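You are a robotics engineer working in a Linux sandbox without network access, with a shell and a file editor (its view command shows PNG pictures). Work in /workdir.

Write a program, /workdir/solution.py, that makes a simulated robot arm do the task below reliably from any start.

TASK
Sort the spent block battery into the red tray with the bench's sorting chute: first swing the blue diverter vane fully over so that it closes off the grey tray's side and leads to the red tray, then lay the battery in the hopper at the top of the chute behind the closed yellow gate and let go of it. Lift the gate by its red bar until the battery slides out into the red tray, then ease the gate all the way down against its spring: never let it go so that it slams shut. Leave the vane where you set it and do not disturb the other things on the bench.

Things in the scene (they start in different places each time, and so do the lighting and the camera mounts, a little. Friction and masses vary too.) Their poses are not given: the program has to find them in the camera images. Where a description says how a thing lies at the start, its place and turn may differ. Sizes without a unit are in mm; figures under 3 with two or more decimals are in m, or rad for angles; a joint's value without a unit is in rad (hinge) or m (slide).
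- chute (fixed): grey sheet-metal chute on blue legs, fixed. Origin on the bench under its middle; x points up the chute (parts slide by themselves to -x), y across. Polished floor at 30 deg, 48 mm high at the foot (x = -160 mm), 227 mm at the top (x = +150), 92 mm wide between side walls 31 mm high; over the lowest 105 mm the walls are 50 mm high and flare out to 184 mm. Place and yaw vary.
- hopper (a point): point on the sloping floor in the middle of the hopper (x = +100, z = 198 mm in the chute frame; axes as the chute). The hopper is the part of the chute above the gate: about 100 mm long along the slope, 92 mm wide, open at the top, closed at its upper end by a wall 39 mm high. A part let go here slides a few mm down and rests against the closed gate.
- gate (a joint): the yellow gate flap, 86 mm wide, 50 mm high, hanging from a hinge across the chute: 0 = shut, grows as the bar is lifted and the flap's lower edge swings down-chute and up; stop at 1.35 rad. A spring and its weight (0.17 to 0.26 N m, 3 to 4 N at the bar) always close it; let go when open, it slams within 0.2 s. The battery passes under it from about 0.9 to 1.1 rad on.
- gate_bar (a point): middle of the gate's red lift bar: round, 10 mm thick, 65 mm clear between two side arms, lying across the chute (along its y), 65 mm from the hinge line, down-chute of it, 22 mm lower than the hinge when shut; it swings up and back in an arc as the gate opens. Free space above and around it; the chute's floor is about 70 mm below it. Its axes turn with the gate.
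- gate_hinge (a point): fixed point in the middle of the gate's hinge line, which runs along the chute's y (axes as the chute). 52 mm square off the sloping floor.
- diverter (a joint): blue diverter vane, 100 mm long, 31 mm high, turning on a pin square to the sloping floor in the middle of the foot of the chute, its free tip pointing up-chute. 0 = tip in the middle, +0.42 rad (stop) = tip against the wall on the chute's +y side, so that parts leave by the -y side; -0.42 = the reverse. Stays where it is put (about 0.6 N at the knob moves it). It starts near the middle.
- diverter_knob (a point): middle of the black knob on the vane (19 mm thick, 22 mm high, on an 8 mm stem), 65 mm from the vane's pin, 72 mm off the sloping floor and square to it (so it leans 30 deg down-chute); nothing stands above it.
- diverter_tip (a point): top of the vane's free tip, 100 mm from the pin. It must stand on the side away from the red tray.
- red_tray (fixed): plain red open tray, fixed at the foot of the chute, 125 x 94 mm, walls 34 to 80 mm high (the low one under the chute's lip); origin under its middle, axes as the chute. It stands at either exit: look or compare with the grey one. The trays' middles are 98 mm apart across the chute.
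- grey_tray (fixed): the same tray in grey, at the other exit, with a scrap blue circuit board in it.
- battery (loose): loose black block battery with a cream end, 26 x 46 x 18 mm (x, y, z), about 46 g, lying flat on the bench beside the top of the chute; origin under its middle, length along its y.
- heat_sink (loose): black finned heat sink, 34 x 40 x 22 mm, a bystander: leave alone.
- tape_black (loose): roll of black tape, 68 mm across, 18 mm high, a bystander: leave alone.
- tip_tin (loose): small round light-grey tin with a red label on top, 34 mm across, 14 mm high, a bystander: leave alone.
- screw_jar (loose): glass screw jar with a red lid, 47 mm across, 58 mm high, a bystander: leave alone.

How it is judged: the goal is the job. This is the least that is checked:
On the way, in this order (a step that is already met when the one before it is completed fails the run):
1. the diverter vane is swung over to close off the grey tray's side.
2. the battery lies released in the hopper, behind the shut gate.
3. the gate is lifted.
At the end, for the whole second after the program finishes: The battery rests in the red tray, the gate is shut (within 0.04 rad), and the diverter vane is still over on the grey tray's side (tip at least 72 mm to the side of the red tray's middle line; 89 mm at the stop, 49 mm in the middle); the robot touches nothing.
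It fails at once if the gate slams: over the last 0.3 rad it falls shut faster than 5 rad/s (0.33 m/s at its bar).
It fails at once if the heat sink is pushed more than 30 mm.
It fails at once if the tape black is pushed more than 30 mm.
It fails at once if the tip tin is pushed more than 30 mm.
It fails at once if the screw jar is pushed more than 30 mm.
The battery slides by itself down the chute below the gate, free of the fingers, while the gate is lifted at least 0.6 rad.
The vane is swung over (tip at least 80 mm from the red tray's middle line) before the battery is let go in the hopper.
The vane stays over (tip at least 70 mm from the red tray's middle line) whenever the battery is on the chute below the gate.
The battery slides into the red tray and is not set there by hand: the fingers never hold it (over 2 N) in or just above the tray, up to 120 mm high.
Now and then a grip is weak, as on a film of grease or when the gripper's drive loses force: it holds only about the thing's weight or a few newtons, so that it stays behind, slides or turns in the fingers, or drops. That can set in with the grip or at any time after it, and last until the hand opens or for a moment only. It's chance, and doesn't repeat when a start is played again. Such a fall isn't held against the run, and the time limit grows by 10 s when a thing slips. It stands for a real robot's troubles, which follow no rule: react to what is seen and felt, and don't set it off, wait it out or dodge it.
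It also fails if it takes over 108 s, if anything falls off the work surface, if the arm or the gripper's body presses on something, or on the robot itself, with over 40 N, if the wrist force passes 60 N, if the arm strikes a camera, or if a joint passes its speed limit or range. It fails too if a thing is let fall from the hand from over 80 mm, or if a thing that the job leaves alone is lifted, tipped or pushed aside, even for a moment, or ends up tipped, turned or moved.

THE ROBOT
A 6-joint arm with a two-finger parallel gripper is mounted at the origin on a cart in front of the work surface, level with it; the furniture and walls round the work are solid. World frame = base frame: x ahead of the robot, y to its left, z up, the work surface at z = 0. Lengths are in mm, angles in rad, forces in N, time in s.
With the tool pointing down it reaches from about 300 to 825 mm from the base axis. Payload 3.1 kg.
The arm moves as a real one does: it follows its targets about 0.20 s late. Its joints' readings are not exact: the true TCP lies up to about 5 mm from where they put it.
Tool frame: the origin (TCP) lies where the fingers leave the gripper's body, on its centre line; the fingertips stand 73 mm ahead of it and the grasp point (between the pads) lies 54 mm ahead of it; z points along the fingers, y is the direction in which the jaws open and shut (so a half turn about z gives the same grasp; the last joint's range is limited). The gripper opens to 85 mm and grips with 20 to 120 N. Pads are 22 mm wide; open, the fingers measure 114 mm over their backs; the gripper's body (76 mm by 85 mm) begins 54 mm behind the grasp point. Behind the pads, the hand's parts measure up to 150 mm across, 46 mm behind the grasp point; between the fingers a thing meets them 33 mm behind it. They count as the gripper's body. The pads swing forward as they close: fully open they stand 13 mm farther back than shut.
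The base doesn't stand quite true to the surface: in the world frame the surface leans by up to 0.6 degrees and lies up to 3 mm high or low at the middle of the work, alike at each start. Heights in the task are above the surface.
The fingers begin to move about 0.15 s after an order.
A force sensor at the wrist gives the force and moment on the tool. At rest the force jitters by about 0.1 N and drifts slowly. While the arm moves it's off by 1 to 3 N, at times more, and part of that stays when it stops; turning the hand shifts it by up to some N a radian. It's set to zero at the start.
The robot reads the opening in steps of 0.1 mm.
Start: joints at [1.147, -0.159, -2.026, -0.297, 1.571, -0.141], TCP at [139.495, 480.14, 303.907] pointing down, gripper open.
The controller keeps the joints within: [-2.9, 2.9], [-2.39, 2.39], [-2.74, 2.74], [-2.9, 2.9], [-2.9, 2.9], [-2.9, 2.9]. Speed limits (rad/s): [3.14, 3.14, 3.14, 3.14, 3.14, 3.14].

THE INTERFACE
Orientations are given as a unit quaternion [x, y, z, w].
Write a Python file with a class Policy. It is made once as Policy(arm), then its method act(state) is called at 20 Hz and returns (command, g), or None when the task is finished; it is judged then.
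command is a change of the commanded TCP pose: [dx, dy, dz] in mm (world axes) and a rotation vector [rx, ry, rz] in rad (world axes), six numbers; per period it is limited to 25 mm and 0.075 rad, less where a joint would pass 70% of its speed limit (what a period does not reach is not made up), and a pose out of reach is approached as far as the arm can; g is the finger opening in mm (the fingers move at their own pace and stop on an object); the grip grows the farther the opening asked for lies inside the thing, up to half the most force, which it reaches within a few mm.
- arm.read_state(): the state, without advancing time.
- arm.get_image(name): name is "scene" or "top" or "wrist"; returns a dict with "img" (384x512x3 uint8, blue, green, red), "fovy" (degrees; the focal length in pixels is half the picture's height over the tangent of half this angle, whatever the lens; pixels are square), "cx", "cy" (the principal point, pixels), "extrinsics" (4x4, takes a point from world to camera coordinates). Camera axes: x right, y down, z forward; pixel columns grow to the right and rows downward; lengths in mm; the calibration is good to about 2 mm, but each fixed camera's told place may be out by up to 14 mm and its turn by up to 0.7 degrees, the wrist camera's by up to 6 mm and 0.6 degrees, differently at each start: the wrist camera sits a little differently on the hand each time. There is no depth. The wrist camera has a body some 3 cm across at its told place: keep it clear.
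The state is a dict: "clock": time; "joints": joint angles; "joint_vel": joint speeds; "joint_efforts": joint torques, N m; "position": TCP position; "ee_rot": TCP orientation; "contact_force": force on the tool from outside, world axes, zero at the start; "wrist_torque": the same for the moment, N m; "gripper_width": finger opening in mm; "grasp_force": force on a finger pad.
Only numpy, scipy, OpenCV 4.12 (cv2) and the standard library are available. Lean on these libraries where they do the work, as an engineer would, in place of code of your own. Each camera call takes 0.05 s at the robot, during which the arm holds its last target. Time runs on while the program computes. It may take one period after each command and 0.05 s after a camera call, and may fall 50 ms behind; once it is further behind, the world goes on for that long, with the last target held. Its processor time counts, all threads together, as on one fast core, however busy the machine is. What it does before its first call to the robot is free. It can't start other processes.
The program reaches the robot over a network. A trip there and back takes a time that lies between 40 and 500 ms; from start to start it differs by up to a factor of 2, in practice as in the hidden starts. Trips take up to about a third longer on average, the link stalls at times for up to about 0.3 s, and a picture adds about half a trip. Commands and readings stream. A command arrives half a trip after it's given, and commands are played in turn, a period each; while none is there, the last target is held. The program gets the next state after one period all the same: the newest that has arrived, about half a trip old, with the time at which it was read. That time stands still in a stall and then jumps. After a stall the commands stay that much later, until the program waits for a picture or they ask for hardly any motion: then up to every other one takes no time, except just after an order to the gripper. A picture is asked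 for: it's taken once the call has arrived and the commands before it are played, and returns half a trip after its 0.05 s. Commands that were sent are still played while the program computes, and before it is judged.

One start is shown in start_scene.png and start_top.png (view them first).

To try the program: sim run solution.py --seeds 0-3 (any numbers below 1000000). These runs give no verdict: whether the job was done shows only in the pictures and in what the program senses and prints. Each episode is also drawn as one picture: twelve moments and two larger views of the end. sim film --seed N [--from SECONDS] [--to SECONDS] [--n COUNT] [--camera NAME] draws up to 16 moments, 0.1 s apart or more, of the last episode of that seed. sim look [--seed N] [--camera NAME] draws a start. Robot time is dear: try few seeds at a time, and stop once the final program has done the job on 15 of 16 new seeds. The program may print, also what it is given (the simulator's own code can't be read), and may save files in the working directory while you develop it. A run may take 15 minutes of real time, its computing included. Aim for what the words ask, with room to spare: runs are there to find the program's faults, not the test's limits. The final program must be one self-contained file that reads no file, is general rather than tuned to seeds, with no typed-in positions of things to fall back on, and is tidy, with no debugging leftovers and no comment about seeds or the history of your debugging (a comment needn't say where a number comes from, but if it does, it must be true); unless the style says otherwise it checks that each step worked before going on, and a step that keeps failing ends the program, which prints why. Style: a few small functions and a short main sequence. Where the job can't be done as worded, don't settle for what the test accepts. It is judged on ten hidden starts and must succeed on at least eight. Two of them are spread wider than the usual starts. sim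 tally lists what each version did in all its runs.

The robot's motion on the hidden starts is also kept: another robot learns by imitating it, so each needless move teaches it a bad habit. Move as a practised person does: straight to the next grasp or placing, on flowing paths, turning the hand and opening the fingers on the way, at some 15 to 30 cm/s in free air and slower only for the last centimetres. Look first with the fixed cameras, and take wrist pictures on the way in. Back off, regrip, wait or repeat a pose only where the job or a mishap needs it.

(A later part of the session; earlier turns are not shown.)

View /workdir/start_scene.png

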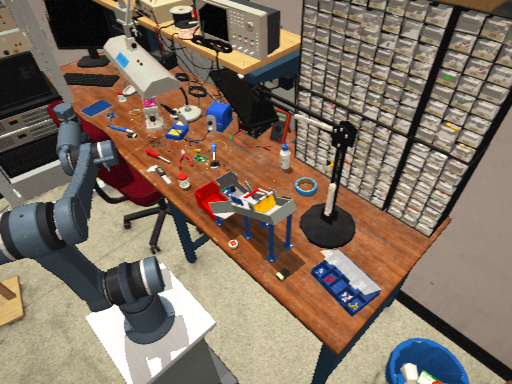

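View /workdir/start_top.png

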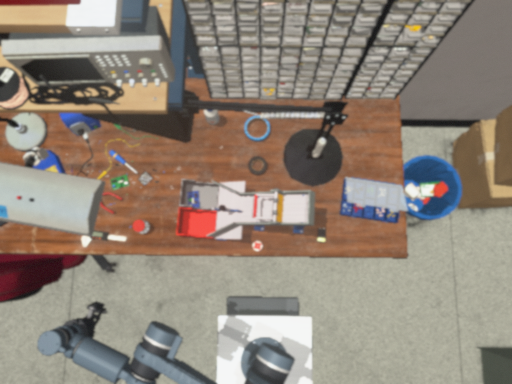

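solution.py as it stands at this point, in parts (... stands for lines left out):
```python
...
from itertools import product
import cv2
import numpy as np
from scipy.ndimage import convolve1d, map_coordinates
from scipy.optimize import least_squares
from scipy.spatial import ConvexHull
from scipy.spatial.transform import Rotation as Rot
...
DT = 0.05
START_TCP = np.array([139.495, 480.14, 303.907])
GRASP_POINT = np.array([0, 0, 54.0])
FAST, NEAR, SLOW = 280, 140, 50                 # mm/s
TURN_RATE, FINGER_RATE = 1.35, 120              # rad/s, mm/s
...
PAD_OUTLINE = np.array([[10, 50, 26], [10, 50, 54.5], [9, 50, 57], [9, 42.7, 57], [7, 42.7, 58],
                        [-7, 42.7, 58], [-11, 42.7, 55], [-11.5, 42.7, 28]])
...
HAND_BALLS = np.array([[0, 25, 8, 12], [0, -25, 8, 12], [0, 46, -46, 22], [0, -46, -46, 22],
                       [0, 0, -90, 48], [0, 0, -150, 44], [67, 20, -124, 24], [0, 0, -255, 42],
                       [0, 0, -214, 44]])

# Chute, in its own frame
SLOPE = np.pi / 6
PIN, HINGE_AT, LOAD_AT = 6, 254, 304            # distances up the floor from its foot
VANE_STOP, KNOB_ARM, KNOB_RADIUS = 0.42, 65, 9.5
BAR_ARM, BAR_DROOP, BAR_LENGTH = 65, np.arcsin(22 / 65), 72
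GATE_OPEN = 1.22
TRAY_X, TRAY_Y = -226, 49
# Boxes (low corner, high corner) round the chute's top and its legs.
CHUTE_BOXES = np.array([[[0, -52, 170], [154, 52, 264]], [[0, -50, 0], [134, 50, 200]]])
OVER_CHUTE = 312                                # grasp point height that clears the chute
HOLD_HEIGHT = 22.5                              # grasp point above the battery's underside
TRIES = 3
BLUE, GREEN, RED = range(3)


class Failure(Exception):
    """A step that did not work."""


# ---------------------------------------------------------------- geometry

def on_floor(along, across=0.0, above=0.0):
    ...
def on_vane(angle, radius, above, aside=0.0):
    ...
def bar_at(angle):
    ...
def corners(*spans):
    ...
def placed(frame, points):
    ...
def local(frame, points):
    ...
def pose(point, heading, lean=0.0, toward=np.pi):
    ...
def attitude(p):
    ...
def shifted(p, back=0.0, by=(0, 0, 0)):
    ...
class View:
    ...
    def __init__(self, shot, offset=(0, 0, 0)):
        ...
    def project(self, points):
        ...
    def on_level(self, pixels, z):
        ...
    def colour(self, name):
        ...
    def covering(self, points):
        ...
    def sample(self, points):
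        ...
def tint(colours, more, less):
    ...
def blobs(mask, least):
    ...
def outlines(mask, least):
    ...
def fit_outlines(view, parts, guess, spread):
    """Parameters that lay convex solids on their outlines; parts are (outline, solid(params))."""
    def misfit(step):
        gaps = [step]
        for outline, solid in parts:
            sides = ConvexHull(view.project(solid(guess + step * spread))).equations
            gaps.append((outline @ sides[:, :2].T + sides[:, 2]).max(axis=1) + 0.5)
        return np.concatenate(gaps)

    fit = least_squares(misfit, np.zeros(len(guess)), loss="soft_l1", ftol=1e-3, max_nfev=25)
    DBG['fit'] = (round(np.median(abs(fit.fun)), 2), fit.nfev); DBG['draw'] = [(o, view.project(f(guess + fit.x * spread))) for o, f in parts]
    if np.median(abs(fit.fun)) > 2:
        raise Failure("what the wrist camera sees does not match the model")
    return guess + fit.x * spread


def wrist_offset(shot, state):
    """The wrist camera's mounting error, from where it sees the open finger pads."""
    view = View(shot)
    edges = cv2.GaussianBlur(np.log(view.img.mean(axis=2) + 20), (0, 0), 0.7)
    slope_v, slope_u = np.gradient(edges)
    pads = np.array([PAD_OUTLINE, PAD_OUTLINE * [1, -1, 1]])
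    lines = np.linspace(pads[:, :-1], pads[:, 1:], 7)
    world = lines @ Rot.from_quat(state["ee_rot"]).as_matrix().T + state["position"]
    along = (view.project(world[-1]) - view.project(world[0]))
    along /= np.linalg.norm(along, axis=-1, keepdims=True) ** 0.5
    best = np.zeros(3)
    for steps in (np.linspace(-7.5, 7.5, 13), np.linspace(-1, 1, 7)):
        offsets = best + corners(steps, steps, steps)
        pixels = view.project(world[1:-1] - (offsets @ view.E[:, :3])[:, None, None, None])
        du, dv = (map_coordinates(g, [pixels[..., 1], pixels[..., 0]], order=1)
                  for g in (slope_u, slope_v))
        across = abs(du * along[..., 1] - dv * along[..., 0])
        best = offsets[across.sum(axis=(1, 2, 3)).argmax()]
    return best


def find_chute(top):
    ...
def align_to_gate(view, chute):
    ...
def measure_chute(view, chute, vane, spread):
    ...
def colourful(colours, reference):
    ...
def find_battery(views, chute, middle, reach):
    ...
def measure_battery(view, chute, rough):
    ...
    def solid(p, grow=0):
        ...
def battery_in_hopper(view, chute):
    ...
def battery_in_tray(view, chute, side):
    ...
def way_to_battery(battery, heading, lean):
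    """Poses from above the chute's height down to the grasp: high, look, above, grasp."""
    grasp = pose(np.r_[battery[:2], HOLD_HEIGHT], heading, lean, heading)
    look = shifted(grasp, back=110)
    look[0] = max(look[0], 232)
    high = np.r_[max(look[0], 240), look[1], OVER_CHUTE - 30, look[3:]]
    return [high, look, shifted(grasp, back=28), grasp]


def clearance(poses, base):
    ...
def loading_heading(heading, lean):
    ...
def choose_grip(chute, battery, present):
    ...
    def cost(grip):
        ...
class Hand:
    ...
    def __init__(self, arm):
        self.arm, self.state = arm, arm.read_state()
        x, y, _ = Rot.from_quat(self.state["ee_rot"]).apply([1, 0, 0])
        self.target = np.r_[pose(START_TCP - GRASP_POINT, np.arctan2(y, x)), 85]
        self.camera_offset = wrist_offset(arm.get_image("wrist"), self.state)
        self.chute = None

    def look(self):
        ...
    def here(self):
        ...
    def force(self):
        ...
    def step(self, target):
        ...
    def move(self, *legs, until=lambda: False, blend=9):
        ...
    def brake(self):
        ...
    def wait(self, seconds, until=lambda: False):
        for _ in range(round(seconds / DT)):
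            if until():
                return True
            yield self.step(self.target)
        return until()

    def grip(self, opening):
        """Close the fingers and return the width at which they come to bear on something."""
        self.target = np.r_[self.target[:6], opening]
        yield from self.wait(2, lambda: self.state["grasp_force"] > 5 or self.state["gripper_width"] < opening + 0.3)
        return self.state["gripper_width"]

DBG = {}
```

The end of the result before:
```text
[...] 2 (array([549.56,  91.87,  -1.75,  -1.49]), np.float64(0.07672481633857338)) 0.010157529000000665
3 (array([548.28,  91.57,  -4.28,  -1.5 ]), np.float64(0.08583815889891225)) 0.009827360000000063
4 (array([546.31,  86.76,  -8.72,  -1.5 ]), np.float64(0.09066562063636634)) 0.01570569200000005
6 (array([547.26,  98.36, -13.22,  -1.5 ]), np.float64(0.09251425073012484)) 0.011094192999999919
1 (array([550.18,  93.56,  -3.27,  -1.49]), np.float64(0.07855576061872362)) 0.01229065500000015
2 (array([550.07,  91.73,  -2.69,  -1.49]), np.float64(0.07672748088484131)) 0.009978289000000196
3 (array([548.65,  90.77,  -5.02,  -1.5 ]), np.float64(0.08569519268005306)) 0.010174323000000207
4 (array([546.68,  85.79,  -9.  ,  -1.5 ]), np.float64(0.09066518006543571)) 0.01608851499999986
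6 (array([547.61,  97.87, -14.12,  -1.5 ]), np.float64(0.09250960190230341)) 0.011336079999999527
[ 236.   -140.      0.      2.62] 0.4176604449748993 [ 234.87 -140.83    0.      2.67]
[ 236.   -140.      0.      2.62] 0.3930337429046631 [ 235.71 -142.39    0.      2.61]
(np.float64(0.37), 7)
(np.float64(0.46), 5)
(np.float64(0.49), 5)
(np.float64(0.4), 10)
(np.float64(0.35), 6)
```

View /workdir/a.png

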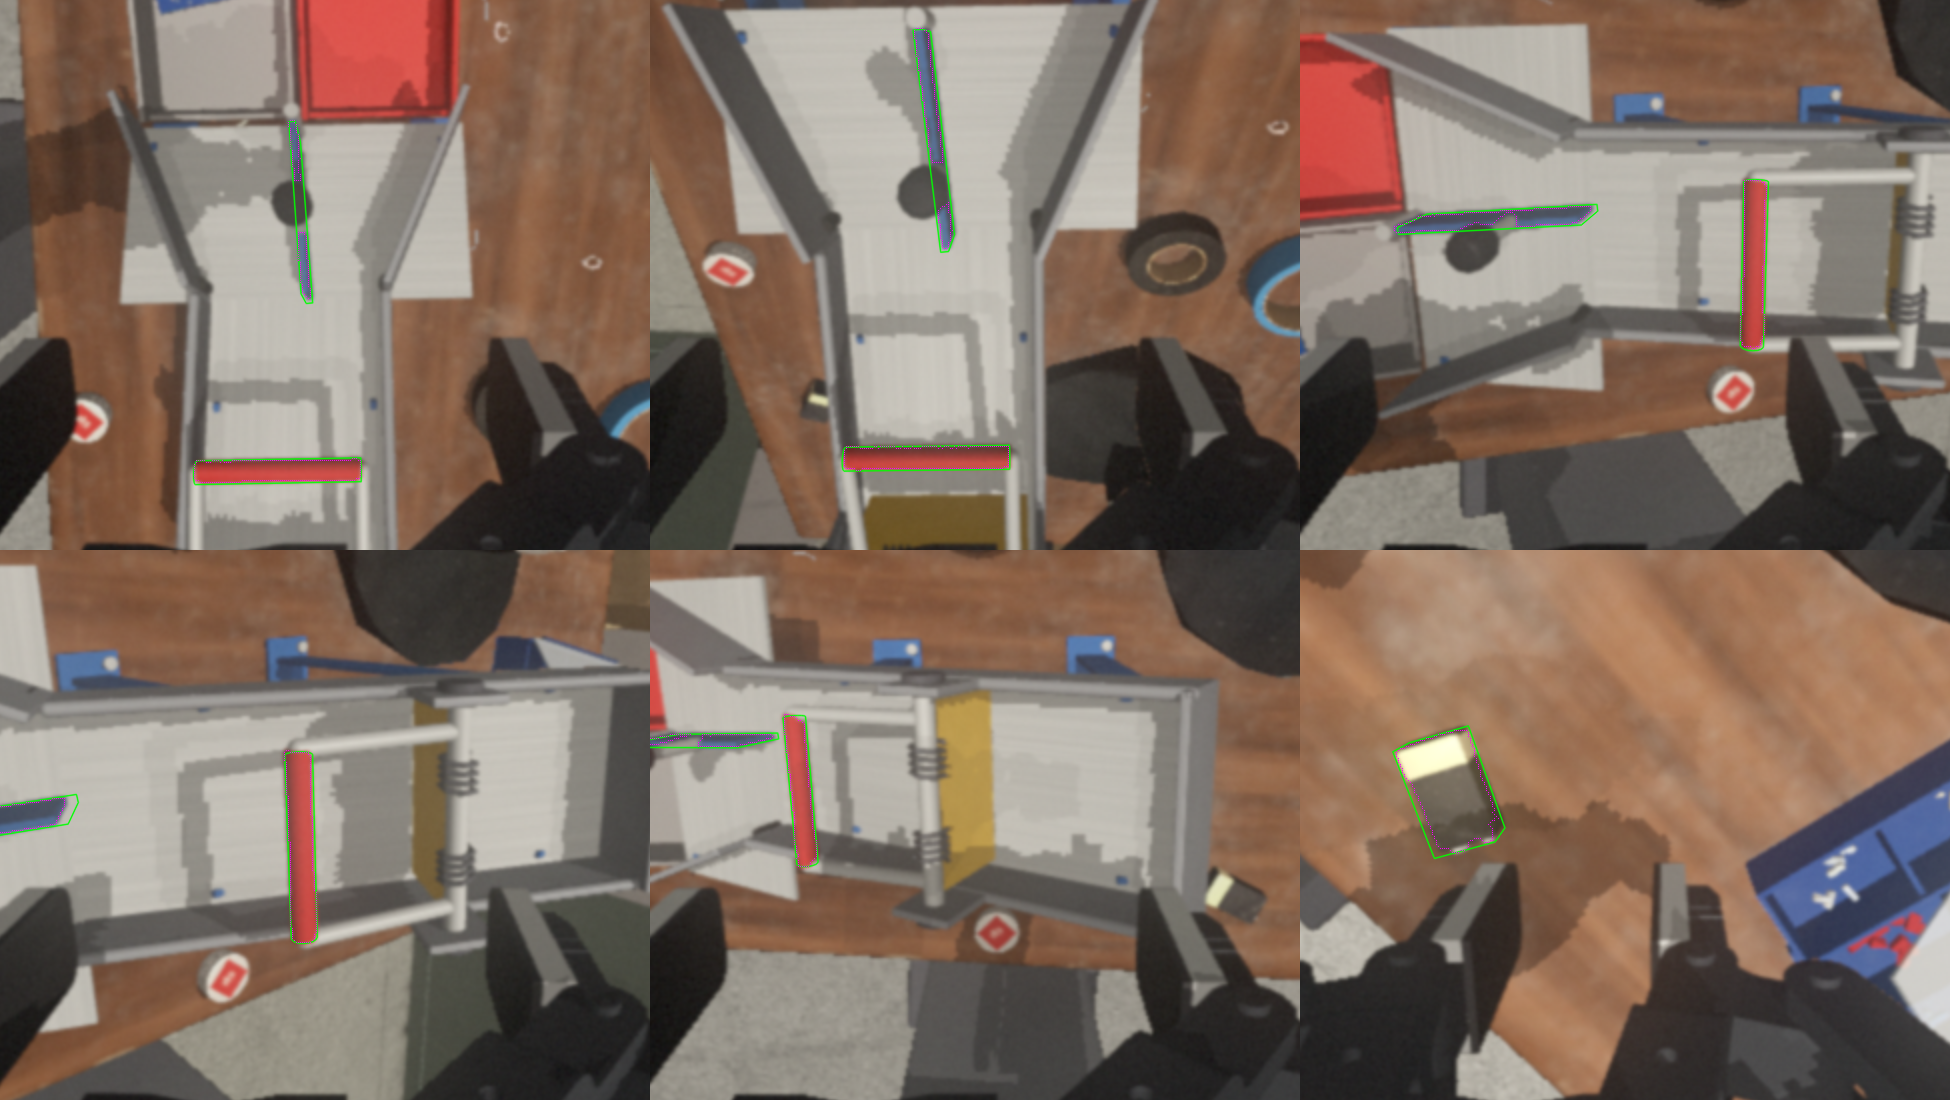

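```bash
cd /workdir; cat > t7.py <<'E'
from solution import *
import pickle
np.set_printoptions(precision=2,suppress=True,linewidth=200)
d=pickle.load(open('d/e1189.pkl','rb'));ch0=np.r_[d['o'],d['yaw']];ch=np.array([550.53,93.74,0,-1.487])
turn = np.linspace(0, 2 * np.pi, 16, endpoint=False)
for i in (1,2,3,4,6):
    w=dict(d['shots'][i][0]);v=View(w);measure_chute(v,ch0,0,[10,10,4,.05]);(bar,_),(va,_)=DBG['draw']
    T=np.eye(4);T[:3,:3]=Rot.from_rotvec(np.radians([-.24,-.12,-.36])).as_matrix();T[:3,3]=[-2.33,-.2,1.8];w['extrinsics']=np.linalg.inv(T)@w['extrinsics'];v=View(w)
    def gap(o,P):
        s=ConvexHull(v.project(placed(ch,P))).equations;return (o@s[:,:2].T+s[:,2]).max(1)
    r=least_squares(lambda p:gap(bar,bar_at(0)+np.array([[p[0]+5*np.cos(a),y,5*np.sin(a)] for a in turn for y in p[1:3]]))-p[3],[0,-35,35,0],loss='soft_l1').x
    q=least_squares(lambda p:gap(va,on_vane(p[0],*corners(p[1:3],(1,31),(-1.8,1.8)).T))-p[3],[.08,3,100,0],loss='soft_l1').x
    print(i,r,r[2]-r[1],q)
E
python3 t7.py
```

```text
1 [ -0.13 -35.82  36.6   -0.93] 72.42491837537227 [ 0.07  3.22 99.16 -0.88]
2 [  0.2  -35.32  35.89  -0.7 ] 71.20986808801243 [  0.07   3.72 102.15  -1.39]
3 [ -0.3  -35.8   34.7   -1.01] 70.50005850283785 [ 0.07  2.63 98.79 -1.33]
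4 [ -0.24 -35.87  34.21  -1.12] 70.08102293984876 [ 0.07  0.12 99.37 -1.48]
6 [ -0.64 -35.85  34.82  -1.06] 70.67097331571232 [ 0.07  0.54 99.86 -1.19]
```

```bash
cd /workdir; python3 - <<'E'
s=open('solution.py').read()
def rep(a,b):
    global s
    assert s.count(a)==1,a
    s=s.replace(a,b)
rep('np.arcsin(22 / 65), 72','np.arcsin(22 / 65), 71.3')
i=s.index('    def misfit(step):');j=s.index('def wrist_offset')
s=s[:i]+'''    def gaps(step):
        result = []
        for outline, solid in parts:
            sides = ConvexHull(view.project(solid(guess + step * spread))).equations
            result.append((outline @ sides[:, :2].T + sides[:, 2]).max(axis=1) + OUTLINE_INSET)
        return np.concatenate(result)

    def misfit(step):
        gap = gaps(step)
        return np.r_[step, 0.35 * gap / (1 + gap ** 2) ** 0.25]

    step = least_squares(misfit, np.zeros(len(guess)), ftol=1e-3, max_nfev=25).x
    DBG['fit'] = round(np.median(abs(gaps(step))), 2); DBG['draw'] = [(o, view.project(f(guess + step * spread))) for o, f in parts]
    if np.median(abs(gaps(step))) > 2.5:
        raise Failure("what the wrist camera sees does not match the model")
    return guess + step * spread


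'''+s[j:]
rep('BLUE, GREEN, RED = range(3)\n','BLUE, GREEN, RED = range(3)\nOUTLINE_INSET = 1.0                             # pixels by which a mask falls short of its edge\n')
rep('OVER_CHUTE = 312 ','OVER_CHUTE = 318 ')
rep('OVER_CHUTE - 30','OVER_CHUTE')
rep('        self.chute = None\n','        self.chute, self.pace = None, np.zeros(7)\n')
i=s.index('    def grip(self')
s=s[:i]+'''    def grip(self, opening):
        """Close the fingers towards an opening and return the width at which they stop."""
        self.target = np.r_[self.target[:6], opening]
        yield from self.wait(2, lambda: self.state["grasp_force"] > 8 or self.width() < opening + 0.3)
        return self.width()

    def width(self):
        return self.state["gripper_width"]


# ---------------------------------------------------------------- the job

def set_vane(hand, side):
    """Straddle the knob and sweep it away from the red tray's side until the stop is felt."""
    opening = 34
    play = opening / 2 - KNOB_RADIUS

    def astride(angle, lead):
        return pose(on_vane(angle, KNOB_ARM, 72) + [0, -side * lead, 10], np.pi)

    yield from hand.move((pose([-95, 0, 310], np.pi), FAST, 85))
    hand.chute, vane = measure_chute(hand.look(), hand.chute, 0, [10, 10, 2.5, 0.05])
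    note('chute', hand.chute, vane, DBG['fit'])
    start, stop = astride(vane, 0), -side * VANE_STOP
    yield from hand.move((shifted(start, back=35), FAST, opening), (start, NEAR / 2, opening),
                         (astride(stop, play - 4), SLOW, opening), blend=7)
    rest = hand.force()[1]
    note('push')
    def blocked():
        return side * (hand.force()[1] - rest) > 4
    felt = (yield from hand.move((astride(stop, play + 2), 12, opening), until=blocked, blend=3)) or (yield from hand.wait(0.8, blocked))
    note('felt', felt)
    return [(shifted(astride(stop, 0), back=8), SLOW, opening), (shifted(astride(stop, 0), back=70), FAST, opening)]


def pick_battery(hand, battery, heading, lean):
    """From the look pose, measure the battery and grip it; returns the way it went in."""
    view = hand.look()
    battery = find_battery([view], hand.chute, battery, 60)
    if battery is None:
        raise Failure("the battery is not under the hand")
    battery = measure_battery(view, hand.chute, battery)
    note('battery', battery, DBG['score'], DBG['fit'], heading, lean)
    heading += (battery[3] - heading + np.pi / 2) % np.pi - np.pi / 2
    way = way_to_battery(battery, heading, lean)
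    yield from hand.move((way[2], 200, 48), (way[3], 70, 48))
    width = yield from hand.grip(12)
    note('grip', width)
    if not 15 < width < 31:
        raise Failure("the fingers did not close on the battery")
    return way


def lay_in_hopper(hand, way, lean):
    """Carry the battery over the chute's top end, lower it to the floor and let go."""
    high, look, above, grasp = way
    heading, held = loading_heading(grasp[3], lean), hand.width()
    release = pose(on_floor(LOAD_AT, 0, HOLD_HEIGHT + 3), heading, SLOPE - abs(lean))
    over = np.r_[release[:2], OVER_CHUTE, release[3:]]
    high = np.r_[high[:3], 0.65 * high[3:] + 0.35 * over[3:]]

    def lost():
        return hand.width() < held - 5

    yield from hand.move((above, NEAR, 12), (look, FAST, 12), (high, FAST, 12), (over, FAST, 12),
                         (shifted(release, by=(-2, 0, 30)), 200, 12), (release, SLOW, 12), until=lost)
    if lost():
        raise Failure("the battery slipped from the fingers")
    note('release')
    yield from hand.wait(0.1)
    yield from hand.move((release, SLOW, 44), blend=1)
    yield from hand.wait(0.15)
    return [(shifted(release, by=(-8, 0, 65)), 200, 44)]


def load_hopper(hand, battery, lead_in):
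    heading, lean = choose_grip(hand.chute, battery, np.pi)
    high, look, *_ = way_to_battery(battery, heading, lean)
    via = np.r_[30, high[1] / 3, OVER_CHUTE - 15, (high[3:] + [np.pi, 0, 0]) / 2]
    note('rough', battery)
    yield from hand.move(*lead_in, (via, FAST, 48), (high, FAST, 48), (look, FAST, 48))
    way = yield from pick_battery(hand, battery, heading, lean)
    return (yield from lay_in_hopper(hand, way, lean))


def work_gate(hand, side, lead_in):
    """Grip the bar with one finger beneath it, lift until the battery has gone, ease it shut."""
    def at_bar(angle):
        return shifted(pose(bar_at(angle), np.pi / 2, 0.75), back=2)

    def arc(start, end, speed):
        return [(at_bar(a), speed, 8) for a in np.linspace(start, end, 6)[1:]]

    yield from hand.move(*lead_in, (shifted(at_bar(0), back=80, by=(8, 0, 8)), FAST, 44))
    view = hand.look()
    hand.chute, vane = measure_chute(view, hand.chute, -side * VANE_STOP, [3, 3, 0.3, 0.005])
    note('chute', hand.chute, vane, DBG['fit'], battery_in_hopper(view, hand.chute), DBG['hop'], DBG['hopn'])
    yield from hand.move((shifted(at_bar(0), back=25), NEAR, 30), (at_bar(0), 70, 26))
    width = yield from hand.grip(8)
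    note('bar', width)
    yield from hand.move(*arc(0, GATE_OPEN, 75))
    yield from hand.wait(0.6)
    note('top', battery_in_hopper(hand.look(), hand.chute), DBG['hop'], DBG['hopn'])
    yield from hand.move(*arc(GATE_OPEN, 0.2, 75), (at_bar(0), 30, 8))
    yield from hand.wait(0.2)
    note('down')
    yield from hand.move((at_bar(0), SLOW, 12), (at_bar(0), SLOW, 16), (at_bar(0), SLOW, 28))
    yield from hand.move((shifted(at_bar(0), back=40), NEAR, 30), (pose([-100, 0, 280], np.pi / 2, 0.15), 200, 30))
    view = hand.look()
    note('end', battery_in_tray(view, hand.chute, side), DBG['tray'], measure_chute(view, hand.chute, -side * VANE_STOP, [3, 3, 0.3, 0.005]))


def main(hand):
    top = View(hand.arm.get_image("top"))
    hand.chute, side = find_chute(top)
    views = [align_to_gate(view, hand.chute) for view in (top, View(hand.arm.get_image("scene")))]
    battery = find_battery(views, hand.chute, (280, -60), 170)
    if battery is None:
        raise Failure("the battery is not seen beside the chute")
    note('coarse', hand.chute, side, hand.camera_offset)
    way_out = yield from set_vane(hand, side)
    way_out = yield from load_hopper(hand, battery, way_out)
    yield from work_gate(hand, side, way_out)


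class Policy:
    def __init__(self, arm):
        self.hand = Hand(arm)
        self.steps = main(self.hand)

    def act(self, state):
        self.hand.state = state
        try:
            return next(self.steps, None)
        except Failure as why:
            print("Stopped:", why)
            return None

DBG = {}
'''
open('solution.py','w').write(s)
E
cp solution.py dev.py
cat > tail.py <<'E'

import pickle,os,traceback
np.set_printoptions(precision=2,suppress=True,linewidth=200)
LOG=dict(st=[],shots=[],notes=[]); _P=Policy
def note(*a):
    t=LOG['st'][-1][0]['clock'] if LOG['st'] else 0
    LOG['notes'].append((len(LOG['st']),a)); print('%.1f'%t,*[round(float(x),3) if isinstance(x,float) else x for x in a])
class _Arm:
    def __init__(s,a): s.a=a
    def read_state(s): return s.a.read_state()
    def get_image(s,n):
        r=s.a.get_image(n); LOG['shots'].append((n,r,len(LOG['st']))); return r
class Policy(_P):
    def __init__(s,arm): _P.__init__(s,_Arm(arm))
    def act(s,st):
        LOG['st'].append((st,s.hand.target.copy(),None if s.hand.chute is None else s.hand.chute.copy()))
        try: r=_P.act(s,st)
        except Exception: print(traceback.format_exc()); r=None
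        if r is None:
            LOG['off']=s.hand.camera_offset; fn='d/p%d.pkl'%os.getpid(); pickle.dump(LOG,open(fn,'wb')); print(fn)
        return r
E
cat > go.sh <<'E'
cat dev.py tail.py > ex.py; sim run ex.py --seeds $1 | tee log | grep -v 'd/p[0-9]'
python3 - <<'F'
import re,os
for s,f in re.findall(r'seed (\d+):.*?(d/p\d+.pkl)',open('log').read(),re.S): os.rename(f,'d/r%d.pkl'%int(s))
F
E
cat > pl.py <<'E'
import sys,pickle
from dev import *
np.set_printoptions(precision=1,suppress=True,linewidth=200)
L=pickle.load(open('d/r%s.pkl'%sys.argv[1],'rb'));a,b=map(float,sys.argv[2:4]);k=int(sys.argv[4]) if len(sys.argv)>4 else 2
for st,t,ch in L['st'][::k]:
    if a<=st['clock']<=b:
        p=st['position']+Rot.from_quat(st['ee_rot']).apply(GRASP_POINT)
        print('%.2f'%st['clock'],local(ch,t[:3]),local(ch,p),local([0,0,0,ch[3]],st['contact_force']),'%.1f %.1f %.1f'%(t[6],st['gripper_width'],st['grasp_force']))
E
cat > sh.py <<'E'
import sys,pickle,cv2,numpy as np
rows=[]
for s in sys.argv[1:]:
    L=pickle.load(open('d/r%s.pkl'%s,'rb'));im=[r['img'] for n,r,_ in L['shots'] if n=='wrist'][1:]
    im=[cv2.resize(i,(400,300),interpolation=cv2.INTER_AREA) for i in im]
    while len(im)%5: im.append(im[0]*0)
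    rows+=[np.hstack(im[i:i+5]) for i in range(0,len(im),5)]
cv2.imwrite('a.png',np.vstack(rows))
E
python3 t5.py | tail -20; bash go.sh 9
```

```text
19 [ 2.83 -0.33 -1.  ] [556.37  78.    -0.    -1.6 ] -1.0 [249.   -21.     0.     1.31] 0.54 (array([-3.,  0.]), 0.48) (array([ 6., -9.]), 0.5) [1.31 0.  ] 29 [0.03 0.01 0.06 0.  ]
[ 0.06 -0.37  0.33] [2.29 2.36 2.58]
[-2.83  0.33  1.  ]
1 (array([550.16,  96.03,   1.83,  -1.49]), np.float64(0.07613714463164656)) 0.01676881699999999
2 (array([549.98,  93.77,  -0.71,  -1.49]), np.float64(0.07758834557353249)) 0.013718660000000327
3 (array([549.78,  93.76,  -0.28,  -1.5 ]), np.float64(0.08234979248344208)) 0.010960365999999944
4 (array([549.6 ,  93.39,  -0.98,  -1.5 ]), np.float64(0.08314955683846212)) 0.01229057900000008
6 (array([551.15,  94.49,  -0.42,  -1.5 ]), np.float64(0.0796543658572225)) 0.013083941999999738
1 (array([550.75,  96.75,   1.46,  -1.49]), np.float64(0.07561807071696146)) 0.01693220100000037
2 (array([550.52,  93.76,  -1.58,  -1.49]), np.float64(0.07755933273246446)) 0.019318039999999925
3 (array([550.19,  93.11,  -0.75,  -1.5 ]), np.float64(0.08235207767867431)) 0.014063460000000028
4 (array([550.02,  92.52,  -1.13,  -1.5 ]), np.float64(0.083058128113734)) 0.014916099999999766
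6 (array([551.71,  93.81,  -0.68,  -1.5 ]), np.float64(0.07929237822403655)) 0.012729322999999404
[ 236.   -140.      0.      2.62] 0.4176604449748993 [ 234.98 -140.89    0.      2.66]
[ 236.   -140.      0.      2.62] 0.3930337429046631 [ 235.61 -142.41    0.      2.6 ]
0.32
0.31
0.31
0.36
0.25
seed 9: ran (27.32 s)
  peaks (forces smoothed over 0.04 s; joint_speed as a share of its limit): {'wrist_N': 30.35, 'joint_speed': 0.53}
  printed:
    0.2 coarse [569.56 100.    -0.    -1.5 ] 1.0 [-2.83  0.33  0.92]
    2.9 chute [550.48  94.7    0.78  -1.49] 0.078 0.28
    5.2 push
    6.2 felt True
    6.2 rough [ 239.   -146.      0.      2.62]
    9.3 battery [ 237.56 -140.94    0.      2.63] 0.377 0.71 2.618 0
    11.4 grip 24.31
    14.8 release
    17.3 chute [550.38  95.05   0.71  -1.49] -0.413 0.41 False [ 91.  95.  99. 203. 205.] 39
    19.3 bar 8.84
    21.6 top False [200. 203. 205. 207. 209.] 0
    23.9 down
    25.7 end True [1468, 43] (array([549.98,  94.44,   0.71,  -1.49]), np.float64(-0.4201149469551679))
seed 9 drawn, picture: /workdir/pics/film_24_9.png
1 run
```

```bash
cd /workdir; python3 sh.py 9; python3 pl.py 9 4 7.5; echo; python3 pl.py 9 10.3 12.2; echo; python3 pl.py 9 14 16; echo; python3 pl.py 9 18 25.5
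```

View /workdir/a.png

View /workdir/pics/film_24_9.png

```text
4.08 [-134.7    5.   173.3] [-122.7   12.1  224.1] [-1.2  0.3 -1. ] 34.0 43.3 0.0
4.20 [-134.7    5.   166.3] [-129.4    8.9  201.6] [-1.5  0.  -0.3] 34.0 35.2 0.0
4.30 [-134.7    4.6  159.9] [-133.8    7.1  189.1] [-0.9 -0.1  0. ] 34.0 34.1 0.0
4.41 [-135.1    2.2  156.2] [-137.2    5.8  179.1] [-1.7  0.1  0.2] 34.0 34.1 0.0
4.50 [-135.6   -2.   155.2] [-137.5    5.2  171.4] [-1.2 -0.  -0. ] 34.0 34.1 0.0
4.60 [-136.3   -6.6  154.8] [-137.3    4.2  164.2] [-1.1  0.3 -0.2] 34.0 34.1 0.0
4.70 [-136.9  -11.3  154.5] [-136.9    2.3  159.4] [-0.6  0.3 -0.1] 34.0 34.1 0.0
4.80 [-137.5  -16.   154.1] [-135.9   -0.8  154.8] [-0.6  0.5 -0. ] 34.0 34.1 0.0
4.90 [-138.1  -20.7  153.8] [-135.1   -4.8  152.2] [-1.   1.4  0.1] 34.0 34.1 0.4
5.00 [-138.8  -25.2  153.4] [-134.6   -8.8  152.5] [-0.6  1.1 -0.7] 34.0 34.1 0.4
5.08 [-139.2  -28.7  153.1] [-134.3  -12.4  152.8] [-1.   1.  -0.7] 34.0 34.1 0.4
5.20 [-139.4  -29.9  153. ] [-134.4  -17.5  153.3] [-0.4  0.8 -0.2] 34.0 34.1 0.4
5.30 [-139.4  -30.1  153. ] [-134.7  -21.7  153.4] [ 0.5  1.3 -0.7] 34.0 34.1 0.3
5.39 [-139.4  -31.1  153. ] [-136.5  -25.3  153.4] [-0.5  0.9 -0. ] 34.0 34.1 0.3
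5.50 [-139.4  -32.2  153. ] [-138.   -28.   153.3] [-0.6  0.2 -0.1] 34.0 34.1 0.2
5.61 [-139.4  -33.3  153. ] [-138.8  -29.5  153.2] [-0.4  0.7 -0.1] 34.0 34.1 0.2
5.70 [-139.4  -34.4  153. ] [-139.1  -30.5  153.1] [-0.2  0.7 -0.2] 34.0 34.1 0.2
5.80 [-139.4  -35.5  153. ] [-139.3  -31.6  153. ] [-0.5  0.8 -0.5] 34.0 34.1 0.2
5.90 [-139.4  -36.   153. ] [-139.5  -32.8  152.9] [-1.1  0.8 -0.7] 34.0 34.1 0.3
6.00 [-139.4  -36.   153. ] [-139.6  -33.8  153. ] [-1.2  0.8 -0.4] 34.0 34.1 0.3
6.10 [-139.4  -36.   153. ] [-139.6  -34.8  153.1] [-1.7  3.7 -2.3] 34.0 34.1 1.7
6.20 [-139.4  -36.   153.1] [-139.6  -35.   153.2] [-3.1  9.6 -5.6] 34.0 34.1 4.7
6.30 [-139.4  -35.4  153.6] [-139.5  -35.1  153.2] [-3.1 11.6 -6.4] 34.0 34.1 5.6
6.40 [-139.4  -33.5  155.2] [-139.5  -35.1  153.2] [-3.4 12.3 -6.8] 34.0 34.1 6.0
6.50 [-139.4  -30.5  159. ] [-139.5  -35.1  153.2] [-3.5 12.5 -6.8] 34.0 34.1 6.1
6.57 [-139.4  -27.9  168.9] [-139.5  -35.1  153.2] [-3.5 12.3 -6.8] 34.0 34.1 6.1
6.68 [-139.2  -26.7  186.9] [-139.5  -35.1  153.2] [-3.3 12.1 -7.1] 34.0 34.1 6.1
6.79 [-135.5  -27.   208.4] [-139.4  -34.9  154. ] [-2.   6.6 -7.4] 34.3 34.1 3.4
6.91 [-123.4  -28.6  226.6] [-140.2  -32.2  163.2] [-0.8  0.4 -0.9] 35.3 34.1 0.0
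7.00 [-102.9  -31.3  240. ] [-140.6  -30.5  176.7] [-1.3 -0.5 -0.3] 37.0 34.1 0.0
7.10 [-78.9 -34.4 251.6] [-139.5  -30.1  195. ] [-0.7  0.4 -1. ] 39.0 34.3 0.0
7.20 [-54.7 -37.6 263. ] [-136.2  -32.   213. ] [-1.1  0.4 -0.5] 41.0 35.2 0.0
7.29 [-30.5 -40.8 274.4] [-122.4  -33.2  226.8] [-0.   0.4 -0.2] 43.0 36.7 0.0
7.39 [ -6.3 -44.  285.8] [-102.7  -35.3  240. ] [-0.2 -0.3  0.9] 45.0 38.7 0.0
7.49 [ 18.  -48.4 295.7] [-80.1 -37.7 252.1] [-0.2 -0.9 -0.5] 46.7 40.7 0.0

10.36 [ 237.6 -140.9   41.3] [ 240.2 -143.2   88.7] [ 0.4  0.1 -0.2] 48.0 48.0 0.0
10.49 [ 237.6 -140.9   34.9] [ 240.2 -142.5   67.3] [ 0.5 -0.7 -0.2] 48.0 48.0 0.0
10.56 [ 237.6 -140.9   29.1] [ 240.  -142.3   58.6] [-0.1 -0.4 -0.5] 48.0 48.0 0.0
10.68 [ 237.6 -140.9   24.8] [ 239.8 -141.9   46.2] [ 1.1 -0.6 -0.6] 48.0 48.0 0.0
10.78 [ 237.6 -140.9   22.8] [ 239.7 -141.8   38.6] [ 0.9 -0.6 -0.4] 48.0 48.0 0.0
10.86 [ 237.6 -140.9   22.5] [ 239.5 -141.7   33.8] [0.9 0.1 0.5] 48.0 48.0 0.0
10.95 [ 237.6 -140.9   22.5] [ 238.9 -141.5   28.9] [0.9 0.  0. ] 12.0 48.0 0.0
11.09 [ 237.6 -140.9   22.5] [ 238.1 -141.1   24.5] [ 0.3 -0.4  0.2] 12.0 48.0 0.0
11.18 [ 237.6 -140.9   22.5] [ 237.9 -141.    23.5] [ 0.5 -0.3  0.2] 12.0 48.0 0.0
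11.29 [ 237.6 -140.9   22.5] [ 237.7 -140.9   22.9] [ 0.6 -0.3  0.1] 12.0 34.7 0.0
11.38 [ 237.6 -140.9   22.5] [ 237.9 -140.4   23.3] [1.4 0.8 1.7] 12.0 24.3 61.9
11.49 [ 237.6 -140.9   23.1] [ 237.8 -140.5   23.1] [ 0.3 -0.7  2.2] 12.0 24.3 62.2
11.58 [ 237.6 -140.9   26.6] [ 237.8 -140.5   23.1] [-0.1 -1.2  4.8] 12.0 24.3 62.6
11.68 [ 237.6 -140.9   34.5] [ 237.8 -140.5   23.1] [-0.1 -1.5  5.3] 12.0 24.3 62.6
11.78 [ 237.6 -140.9   47.5] [ 237.8 -140.5   23.1] [-0.  -1.4  5.2] 12.0 24.3 62.6
11.88 [ 237.6 -140.9   66.8] [ 237.  -141.7   23.8] [ 0.1 -0.6 -1.4] 12.0 24.3 62.0
11.98 [ 237.6 -140.9   91.6] [ 236.8 -142.1   30.2] [ 0.5  0.  -0.6] 12.0 24.3 62.0
12.09 [ 237.6 -140.9  118.7] [ 235.9 -143.4   41.3] [ 0.2 -0.5 -1.3] 12.0 24.3 62.0
12.12 [ 237.8 -140.9  145.6] [ 235.6 -144.    44.4] [-0.4 -0.7 -2.2] 12.0 24.3 62.0

14.08 [ 89.   -0.  245.3] [ 89.3  -7.  293.3] [-2.  -0.1 -0.8] 12.0 24.3 62.0
14.18 [ 89.3   0.  240.5] [ 85.3  -2.  282.4] [-1.2  0.1  0.2] 12.0 24.3 62.0
14.28 [ 89.6   0.  235.9] [ 83.6  -1.2 266.9] [-1.3 -0.1 -1.1] 12.0 24.3 62.0
14.38 [ 89.9   0.  231.3] [ 83.1  -0.8 256.4] [-1.3  0.4 -1.2] 12.0 24.3 62.0
14.48 [ 90.2  -0.  226.9] [ 83.8  -0.3 248.1] [-1.2  0.1 -0.6] 12.0 24.3 62.0
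14.57 [ 90.4  -0.  223.8] [ 84.2   0.  242.7] [-1.2  0.4 -0.6] 12.0 24.3 62.0
14.67 [ 90.5   0.  222.3] [ 85.7   0.1 237.9] [-1.   0.  -0.4] 12.0 24.3 62.0
14.77 [ 90.5  -0.  222.1] [ 87.4   0.1 233. ] [-0.7  0.2 -0.4] 12.0 24.3 62.0
14.88 [ 90.5  -0.  222.1] [ 89.    0.  227.9] [-1.   0.  -0.2] 12.0 24.3 62.0
14.97 [ 90.5  -0.  222.1] [ 89.7  -0.  225. ] [-1.2  0.4 -0.6] 22.7 24.3 62.0
15.09 [ 90.5  -0.  222.1] [ 90.3  -0.  223.1] [-1.3  0.1 -0.7] 33.3 25.6 20.7
15.18 [ 90.5  -0.  222.1] [ 90.5   0.  222.6] [-1.1  0.2 -0.3] 44.0 25.9 9.3
15.27 [ 90.5  -0.  222.1] [ 90.5   0.  222.4] [-1.1  0.2 -0.4] 44.0 24.3 64.3
15.37 [ 90.5  -0.  222.3] [ 90.5   0.1 222.3] [-1.1  0.1  0. ] 44.0 28.5 0.0
15.49 [ 90.1  -0.  225.1] [ 90.5   0.1 222.3] [-1.1  0.  -0. ] 44.0 42.1 0.0
15.59 [ 89.   -0.  234.4] [ 90.5   0.1 222.3] [-1.1  0.1  0. ] 44.0 43.9 0.0
15.68 [ 87.1   0.  250.1] [ 90.5   0.1 222.3] [-1.1  0.2 -0. ] 44.0 43.9 0.0
15.79 [ 84.2  -0.  267.4] [ 90.6  -0.6 221.7] [-0.9  0.6  0.9] 44.0 43.9 0.0
15.89 [ 78.6   0.  279.7] [ 90.5  -2.6 224. ] [-0.7 -0.2 -1.7] 44.0 43.9 0.0
15.97 [ 68.8  -0.  284.2] [ 90.4  -1.5 234.7] [-0.9 -0.3 -0.4] 44.0 43.9 0.0

18.10 [-55.3  -0.  234. ] [-73.8   1.1 265.8] [ 1.  -2.9  2.6] 34.7 42.9 0.0
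18.20 [-49.2  -0.  224.2] [-71.9   0.5 258.8] [ 0.1 -3.2  1.6] 31.9 40.8 0.0
18.30 [-43.8  -0.  216.5] [-66.4   0.4 249.8] [ 0.  -2.5  2.1] 29.8 37.8 0.0
18.40 [-39.2  -0.  211. ] [-60.5   0.4 239.9] [ 0.8 -2.6  1.9] 28.5 34.8 0.0
18.52 [-35.    0.  206.4] [-53.5   0.4 228.8] [ 1.  -3.   1.6] 27.5 31.5 0.0
18.58 [-31.4   0.  202.5] [-49.8   0.4 223.3] [ 0.7 -2.4  1.8] 26.7 30.0 0.0
18.70 [-29.3   0.  200.2] [-44.1   0.4 215.8] [ 0.9 -2.1  1.7] 26.2 28.6 0.0
18.80 [-28.6   0.  199.5] [-39.2   0.3 210.3] [ 1.1 -2.6  1.7] 26.0 27.6 0.0
18.90 [-28.6   0.  199.5] [-34.8   0.2 205.8] [ 0.4 -2.4  1.8] 8.0 26.8 0.0
19.00 [-28.6   0.  199.5] [-31.6   0.1 202.5] [ 0.7 -2.7  1.5] 8.0 26.3 0.0
19.10 [-28.6   0.  199.5] [-29.8   0.1 200.8] [ 0.9 -2.7  1.6] 8.0 26.0 0.0
19.21 [-28.6   0.  199.5] [-29.    0.1 200.1] [ 0.8 -2.7  1.7] 8.0 22.5 0.0
19.29 [-28.6   0.  199.5] [-28.8   0.1 199.8] [ 0.8 -2.5  1.6] 8.0 10.1 0.0
19.40 [-28.6   0.  199.6] [-28.9   0.1 199.8] [-0.  -3.   2.6] 8.0 8.7 35.2
19.50 [-28.8   0.  200.5] [-28.9   0.1 199.8] [-0.3 -3.2  2.7] 8.0 8.7 35.2
19.58 [-29.5  -0.  203.6] [-28.9   0.1 199.8] [-0.4 -3.1  2.7] 8.0 8.7 35.2
19.70 [-30.6   0.  208.8] [-28.9   0.1 199.8] [-0.4 -3.   2.8] 8.0 8.7 35.2
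19.80 [-31.5   0.  215. ] [-28.9   0.1 199.8] [-0.4 -3.   2.9] 8.0 8.7 35.2
19.89 [-31.8   0.  221.3] [-28.9  -0.1 199.8] [-3.   7.8  1.2] 8.0 8.7 35.4
20.00 [-31.5   0.  227.5] [-29.1  -0.1 200.8] [-5.7 15.6 -5. ] 8.0 8.7 35.2
20.11 [-30.7   0.  233.8] [-30.2  -0.2 204.3] [-11.7  19.4  -9.5] 8.0 8.7 35.4
20.21 [-29.2  -0.  239.9] [-31.7  -0.2 209.6] [-15.2  18.8  -8.5] 8.0 8.7 35.4
20.31 [-27.1   0.  245.8] [-32.8  -0.2 215.7] [-19.   17.1  -7.5] 8.0 8.7 35.5
20.39 [-24.4   0.  251.5] [-33.4  -0.2 221. ] [-21.7  16.8  -6.7] 8.0 8.7 35.4
20.51 [-21.2   0.  256.9] [-33.5  -0.2 228.6] [-22.1  14.7  -3.8] 8.0 8.7 35.3
20.58 [-17.5   0.  262. ] [-33.3  -0.2 233.5] [-21.2  13.8  -3.2] 8.0 8.7 34.9
20.72 [-13.6  -0.  266.5] [-32.   -0.2 241.7] [-19.8  13.2  -1.6] 8.0 8.7 34.6
20.82 [-10.6  -0.  269.7] [-30.3  -0.2 247.8] [-22.9  10.    1.5] 8.0 8.7 34.7
20.86 [ -9.3   0.  271.1] [-29.4  -0.1 250.2] [-23.7   9.3   2.2] 8.0 8.7 34.7
20.99 [ -9.1  -0.  271.4] [-25.3  -0.2 257.5] [-21.9   6.1   5.1] 8.0 8.7 35.2
21.11 [ -9.1  -0.  271.4] [-21.3  -0.1 262.6] [-20.9   3.2   7.7] 8.0 8.7 35.6
21.21 [ -9.1  -0.  271.4] [-19.2  -0.1 264.9] [-20.3   2.9   7.8] 8.0 8.7 35.8
21.27 [ -9.1  -0.  271.4] [-18.1  -0.1 266. ] [-19.9   2.2   8.5] 8.0 8.7 35.9
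21.40 [ -9.1  -0.  271.4] [-15.5  -0.  267.7] [-16.7  -4.7  11. ] 8.0 8.7 36.7
21.51 [ -9.1  -0.  271.4] [-14.6  -0.  267.9] [-12.   -2.    8.2] 8.0 8.7 36.4
21.59 [ -9.1  -0.  271.4] [-14.5  -0.  267.9] [-13.7  -3.    9.9] 8.0 8.7 36.8
21.95 [ -9.3   0.  271.1] [-14.5  -0.  267.9] [-14.7  -3.2  10.9] 8.0 8.7 37.0
22.07 [-10.7  -0.  269.7] [-14.5  -0.  267.9] [-14.7  -3.2  10.9] 8.0 8.7 37.0
22.17 [-13.9  -0.  266.3] [-14.5  -0.  267.9] [-14.7  -3.4  10.9] 8.0 8.7 37.0
22.27 [-17.9   0.  261.6] [-14.5  -0.  267.9] [-14.7  -3.2  11. ] 8.0 8.7 37.0
22.38 [-21.8  -0.  256.2] [-14.5  -0.  267.9] [-14.7  -3.3  10.9] 8.0 8.7 37.0
22.47 [-25.   -0.  250.5] [-15.   -0.  267.5] [-13.3  -4.3  11.9] 8.0 8.7 37.0
22.57 [-27.7  -0.  244.5] [-17.7  -0.  264.4] [-10.6  -4.8  11.8] 8.0 8.7 36.7
22.66 [-29.7   0.  238.3] [-20.3   0.  260.6] [-12.  -10.   10.9] 8.0 8.7 37.2
22.77 [-31.1  -0.  231.8] [-23.6   0.1 254.8] [-10.8 -12.5   9.4] 8.0 8.7 37.4
22.87 [-31.8   0.  225.3] [-26.2   0.  248.8] [-10.3 -11.1   7.4] 8.0 8.7 37.6
22.97 [-31.9   0.  218.9] [-28.3   0.  242.5] [-10.6  -9.6   5.7] 8.0 8.7 37.9
23.07 [-31.6   0.  213.5] [-29.8  -0.  235.9] [-8.9 -8.7  5.7] 8.0 8.7 38.3
23.18 [-31.   -0.  209.5] [-30.7  -0.  228.7] [-8.8 -8.6  4.5] 8.0 8.7 38.6
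23.25 [-30.3   0.  206.5] [-30.9  -0.  223.8] [-8.5 -7.5  3.3] 8.0 8.7 38.9
23.37 [-29.6   0.  203.7] [-30.6  -0.1 217. ] [-6.6 -6.   2.7] 8.0 8.7 39.1
23.47 [-29.    0.  201.4] [-30.1  -0.1 212.5] [-3.  -5.7  3. ] 8.0 8.7 39.2
23.57 [-28.7   0.  200. ] [-29.6  -0.1 209.3] [ 1.1 -7.   4.6] 8.0 8.7 39.1
23.67 [-28.6   0.  199.5] [-28.9  -0.1 206.1] [ 1.7 -7.7  4.7] 8.0 8.7 39.3
23.77 [-28.6   0.  199.5] [-28.2  -0.1 203.5] [ 2.2 -7.8  4.6] 8.0 8.7 39.5
23.83 [-28.6   0.  199.5] [-27.8  -0.1 202.1] [ 2.1 -7.6  4.6] 8.0 8.7 39.6
23.97 [-28.6   0.  199.5] [-27.3  -0.1 200.5] [ 2.2 -7.9  4.7] 8.1 8.7 39.7
24.04 [-28.6   0.  199.5] [-27.2  -0.1 200.2] [ 2.2 -8.   5. ] 9.3 8.7 39.8
24.18 [-28.6   0.  199.5] [-27.1  -0.1 199.9] [ 2.3 -8.2  5.1] 13.8 8.7 39.8
24.25 [-28.6   0.  199.5] [-27.1  -0.1 199.9] [ 2.3 -8.3  5.1] 20.8 8.7 39.8
24.36 [-28.6   0.  199.5] [-27.2  -0.1 199.8] [ 2.3 -6.6  3.6] 26.1 9.2 23.6
24.46 [-28.6   0.  199.5] [-27.2  -0.  199.1] [ 1.4 -2.3  1.5] 27.9 12.5 0.0
24.53 [-28.6   0.  199.6] [-27.3   0.5 199.8] [ 0.8 -2.3  2. ] 28.0 16.9 0.0
24.66 [-30.    0.  201.1] [-27.3   0.4 199.7] [ 0.9 -2.5  2.1] 28.1 25.1 0.0
24.74 [-34.6   0.  206. ] [-27.3   0.4 199.6] [ 0.9 -2.4  1.6] 28.4 27.3 0.0
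24.88 [-42.3   0.  214.2] [-27.3   0.4 199.6] [ 0.7 -2.6  1.5] 29.0 27.9 0.0
24.98 [-51.4   0.  224.2] [-27.7  -0.2 199.3] [ 0.7 -2.1  2.4] 29.6 28.1 0.0
25.06 [-60.8   0.  234.7] [-29.3  -1.7 199.2] [ 1.2 -3.2  0.3] 29.9 28.3 0.0
25.15 [-70.6   0.  245.9] [-33.2  -0.4 204.8] [ 0.6 -2.2  1.9] 30.0 28.9 0.0
25.27 [-80.4  -0.  257.2] [-43.3  -0.4 213.2] [ 1.4 -3.   0. ] 30.0 29.5 0.0
25.37 [-89.7   0.  268. ] [-55.4  -0.5 223.8] [ 1.4 -2.5  1.9] 30.0 29.9 0.0
25.47 [-96.4  -0.  275.9] [-69.6  -3.  233.4] [-0.8 -3.7  1.7] 30.0 30.0 0.0
```

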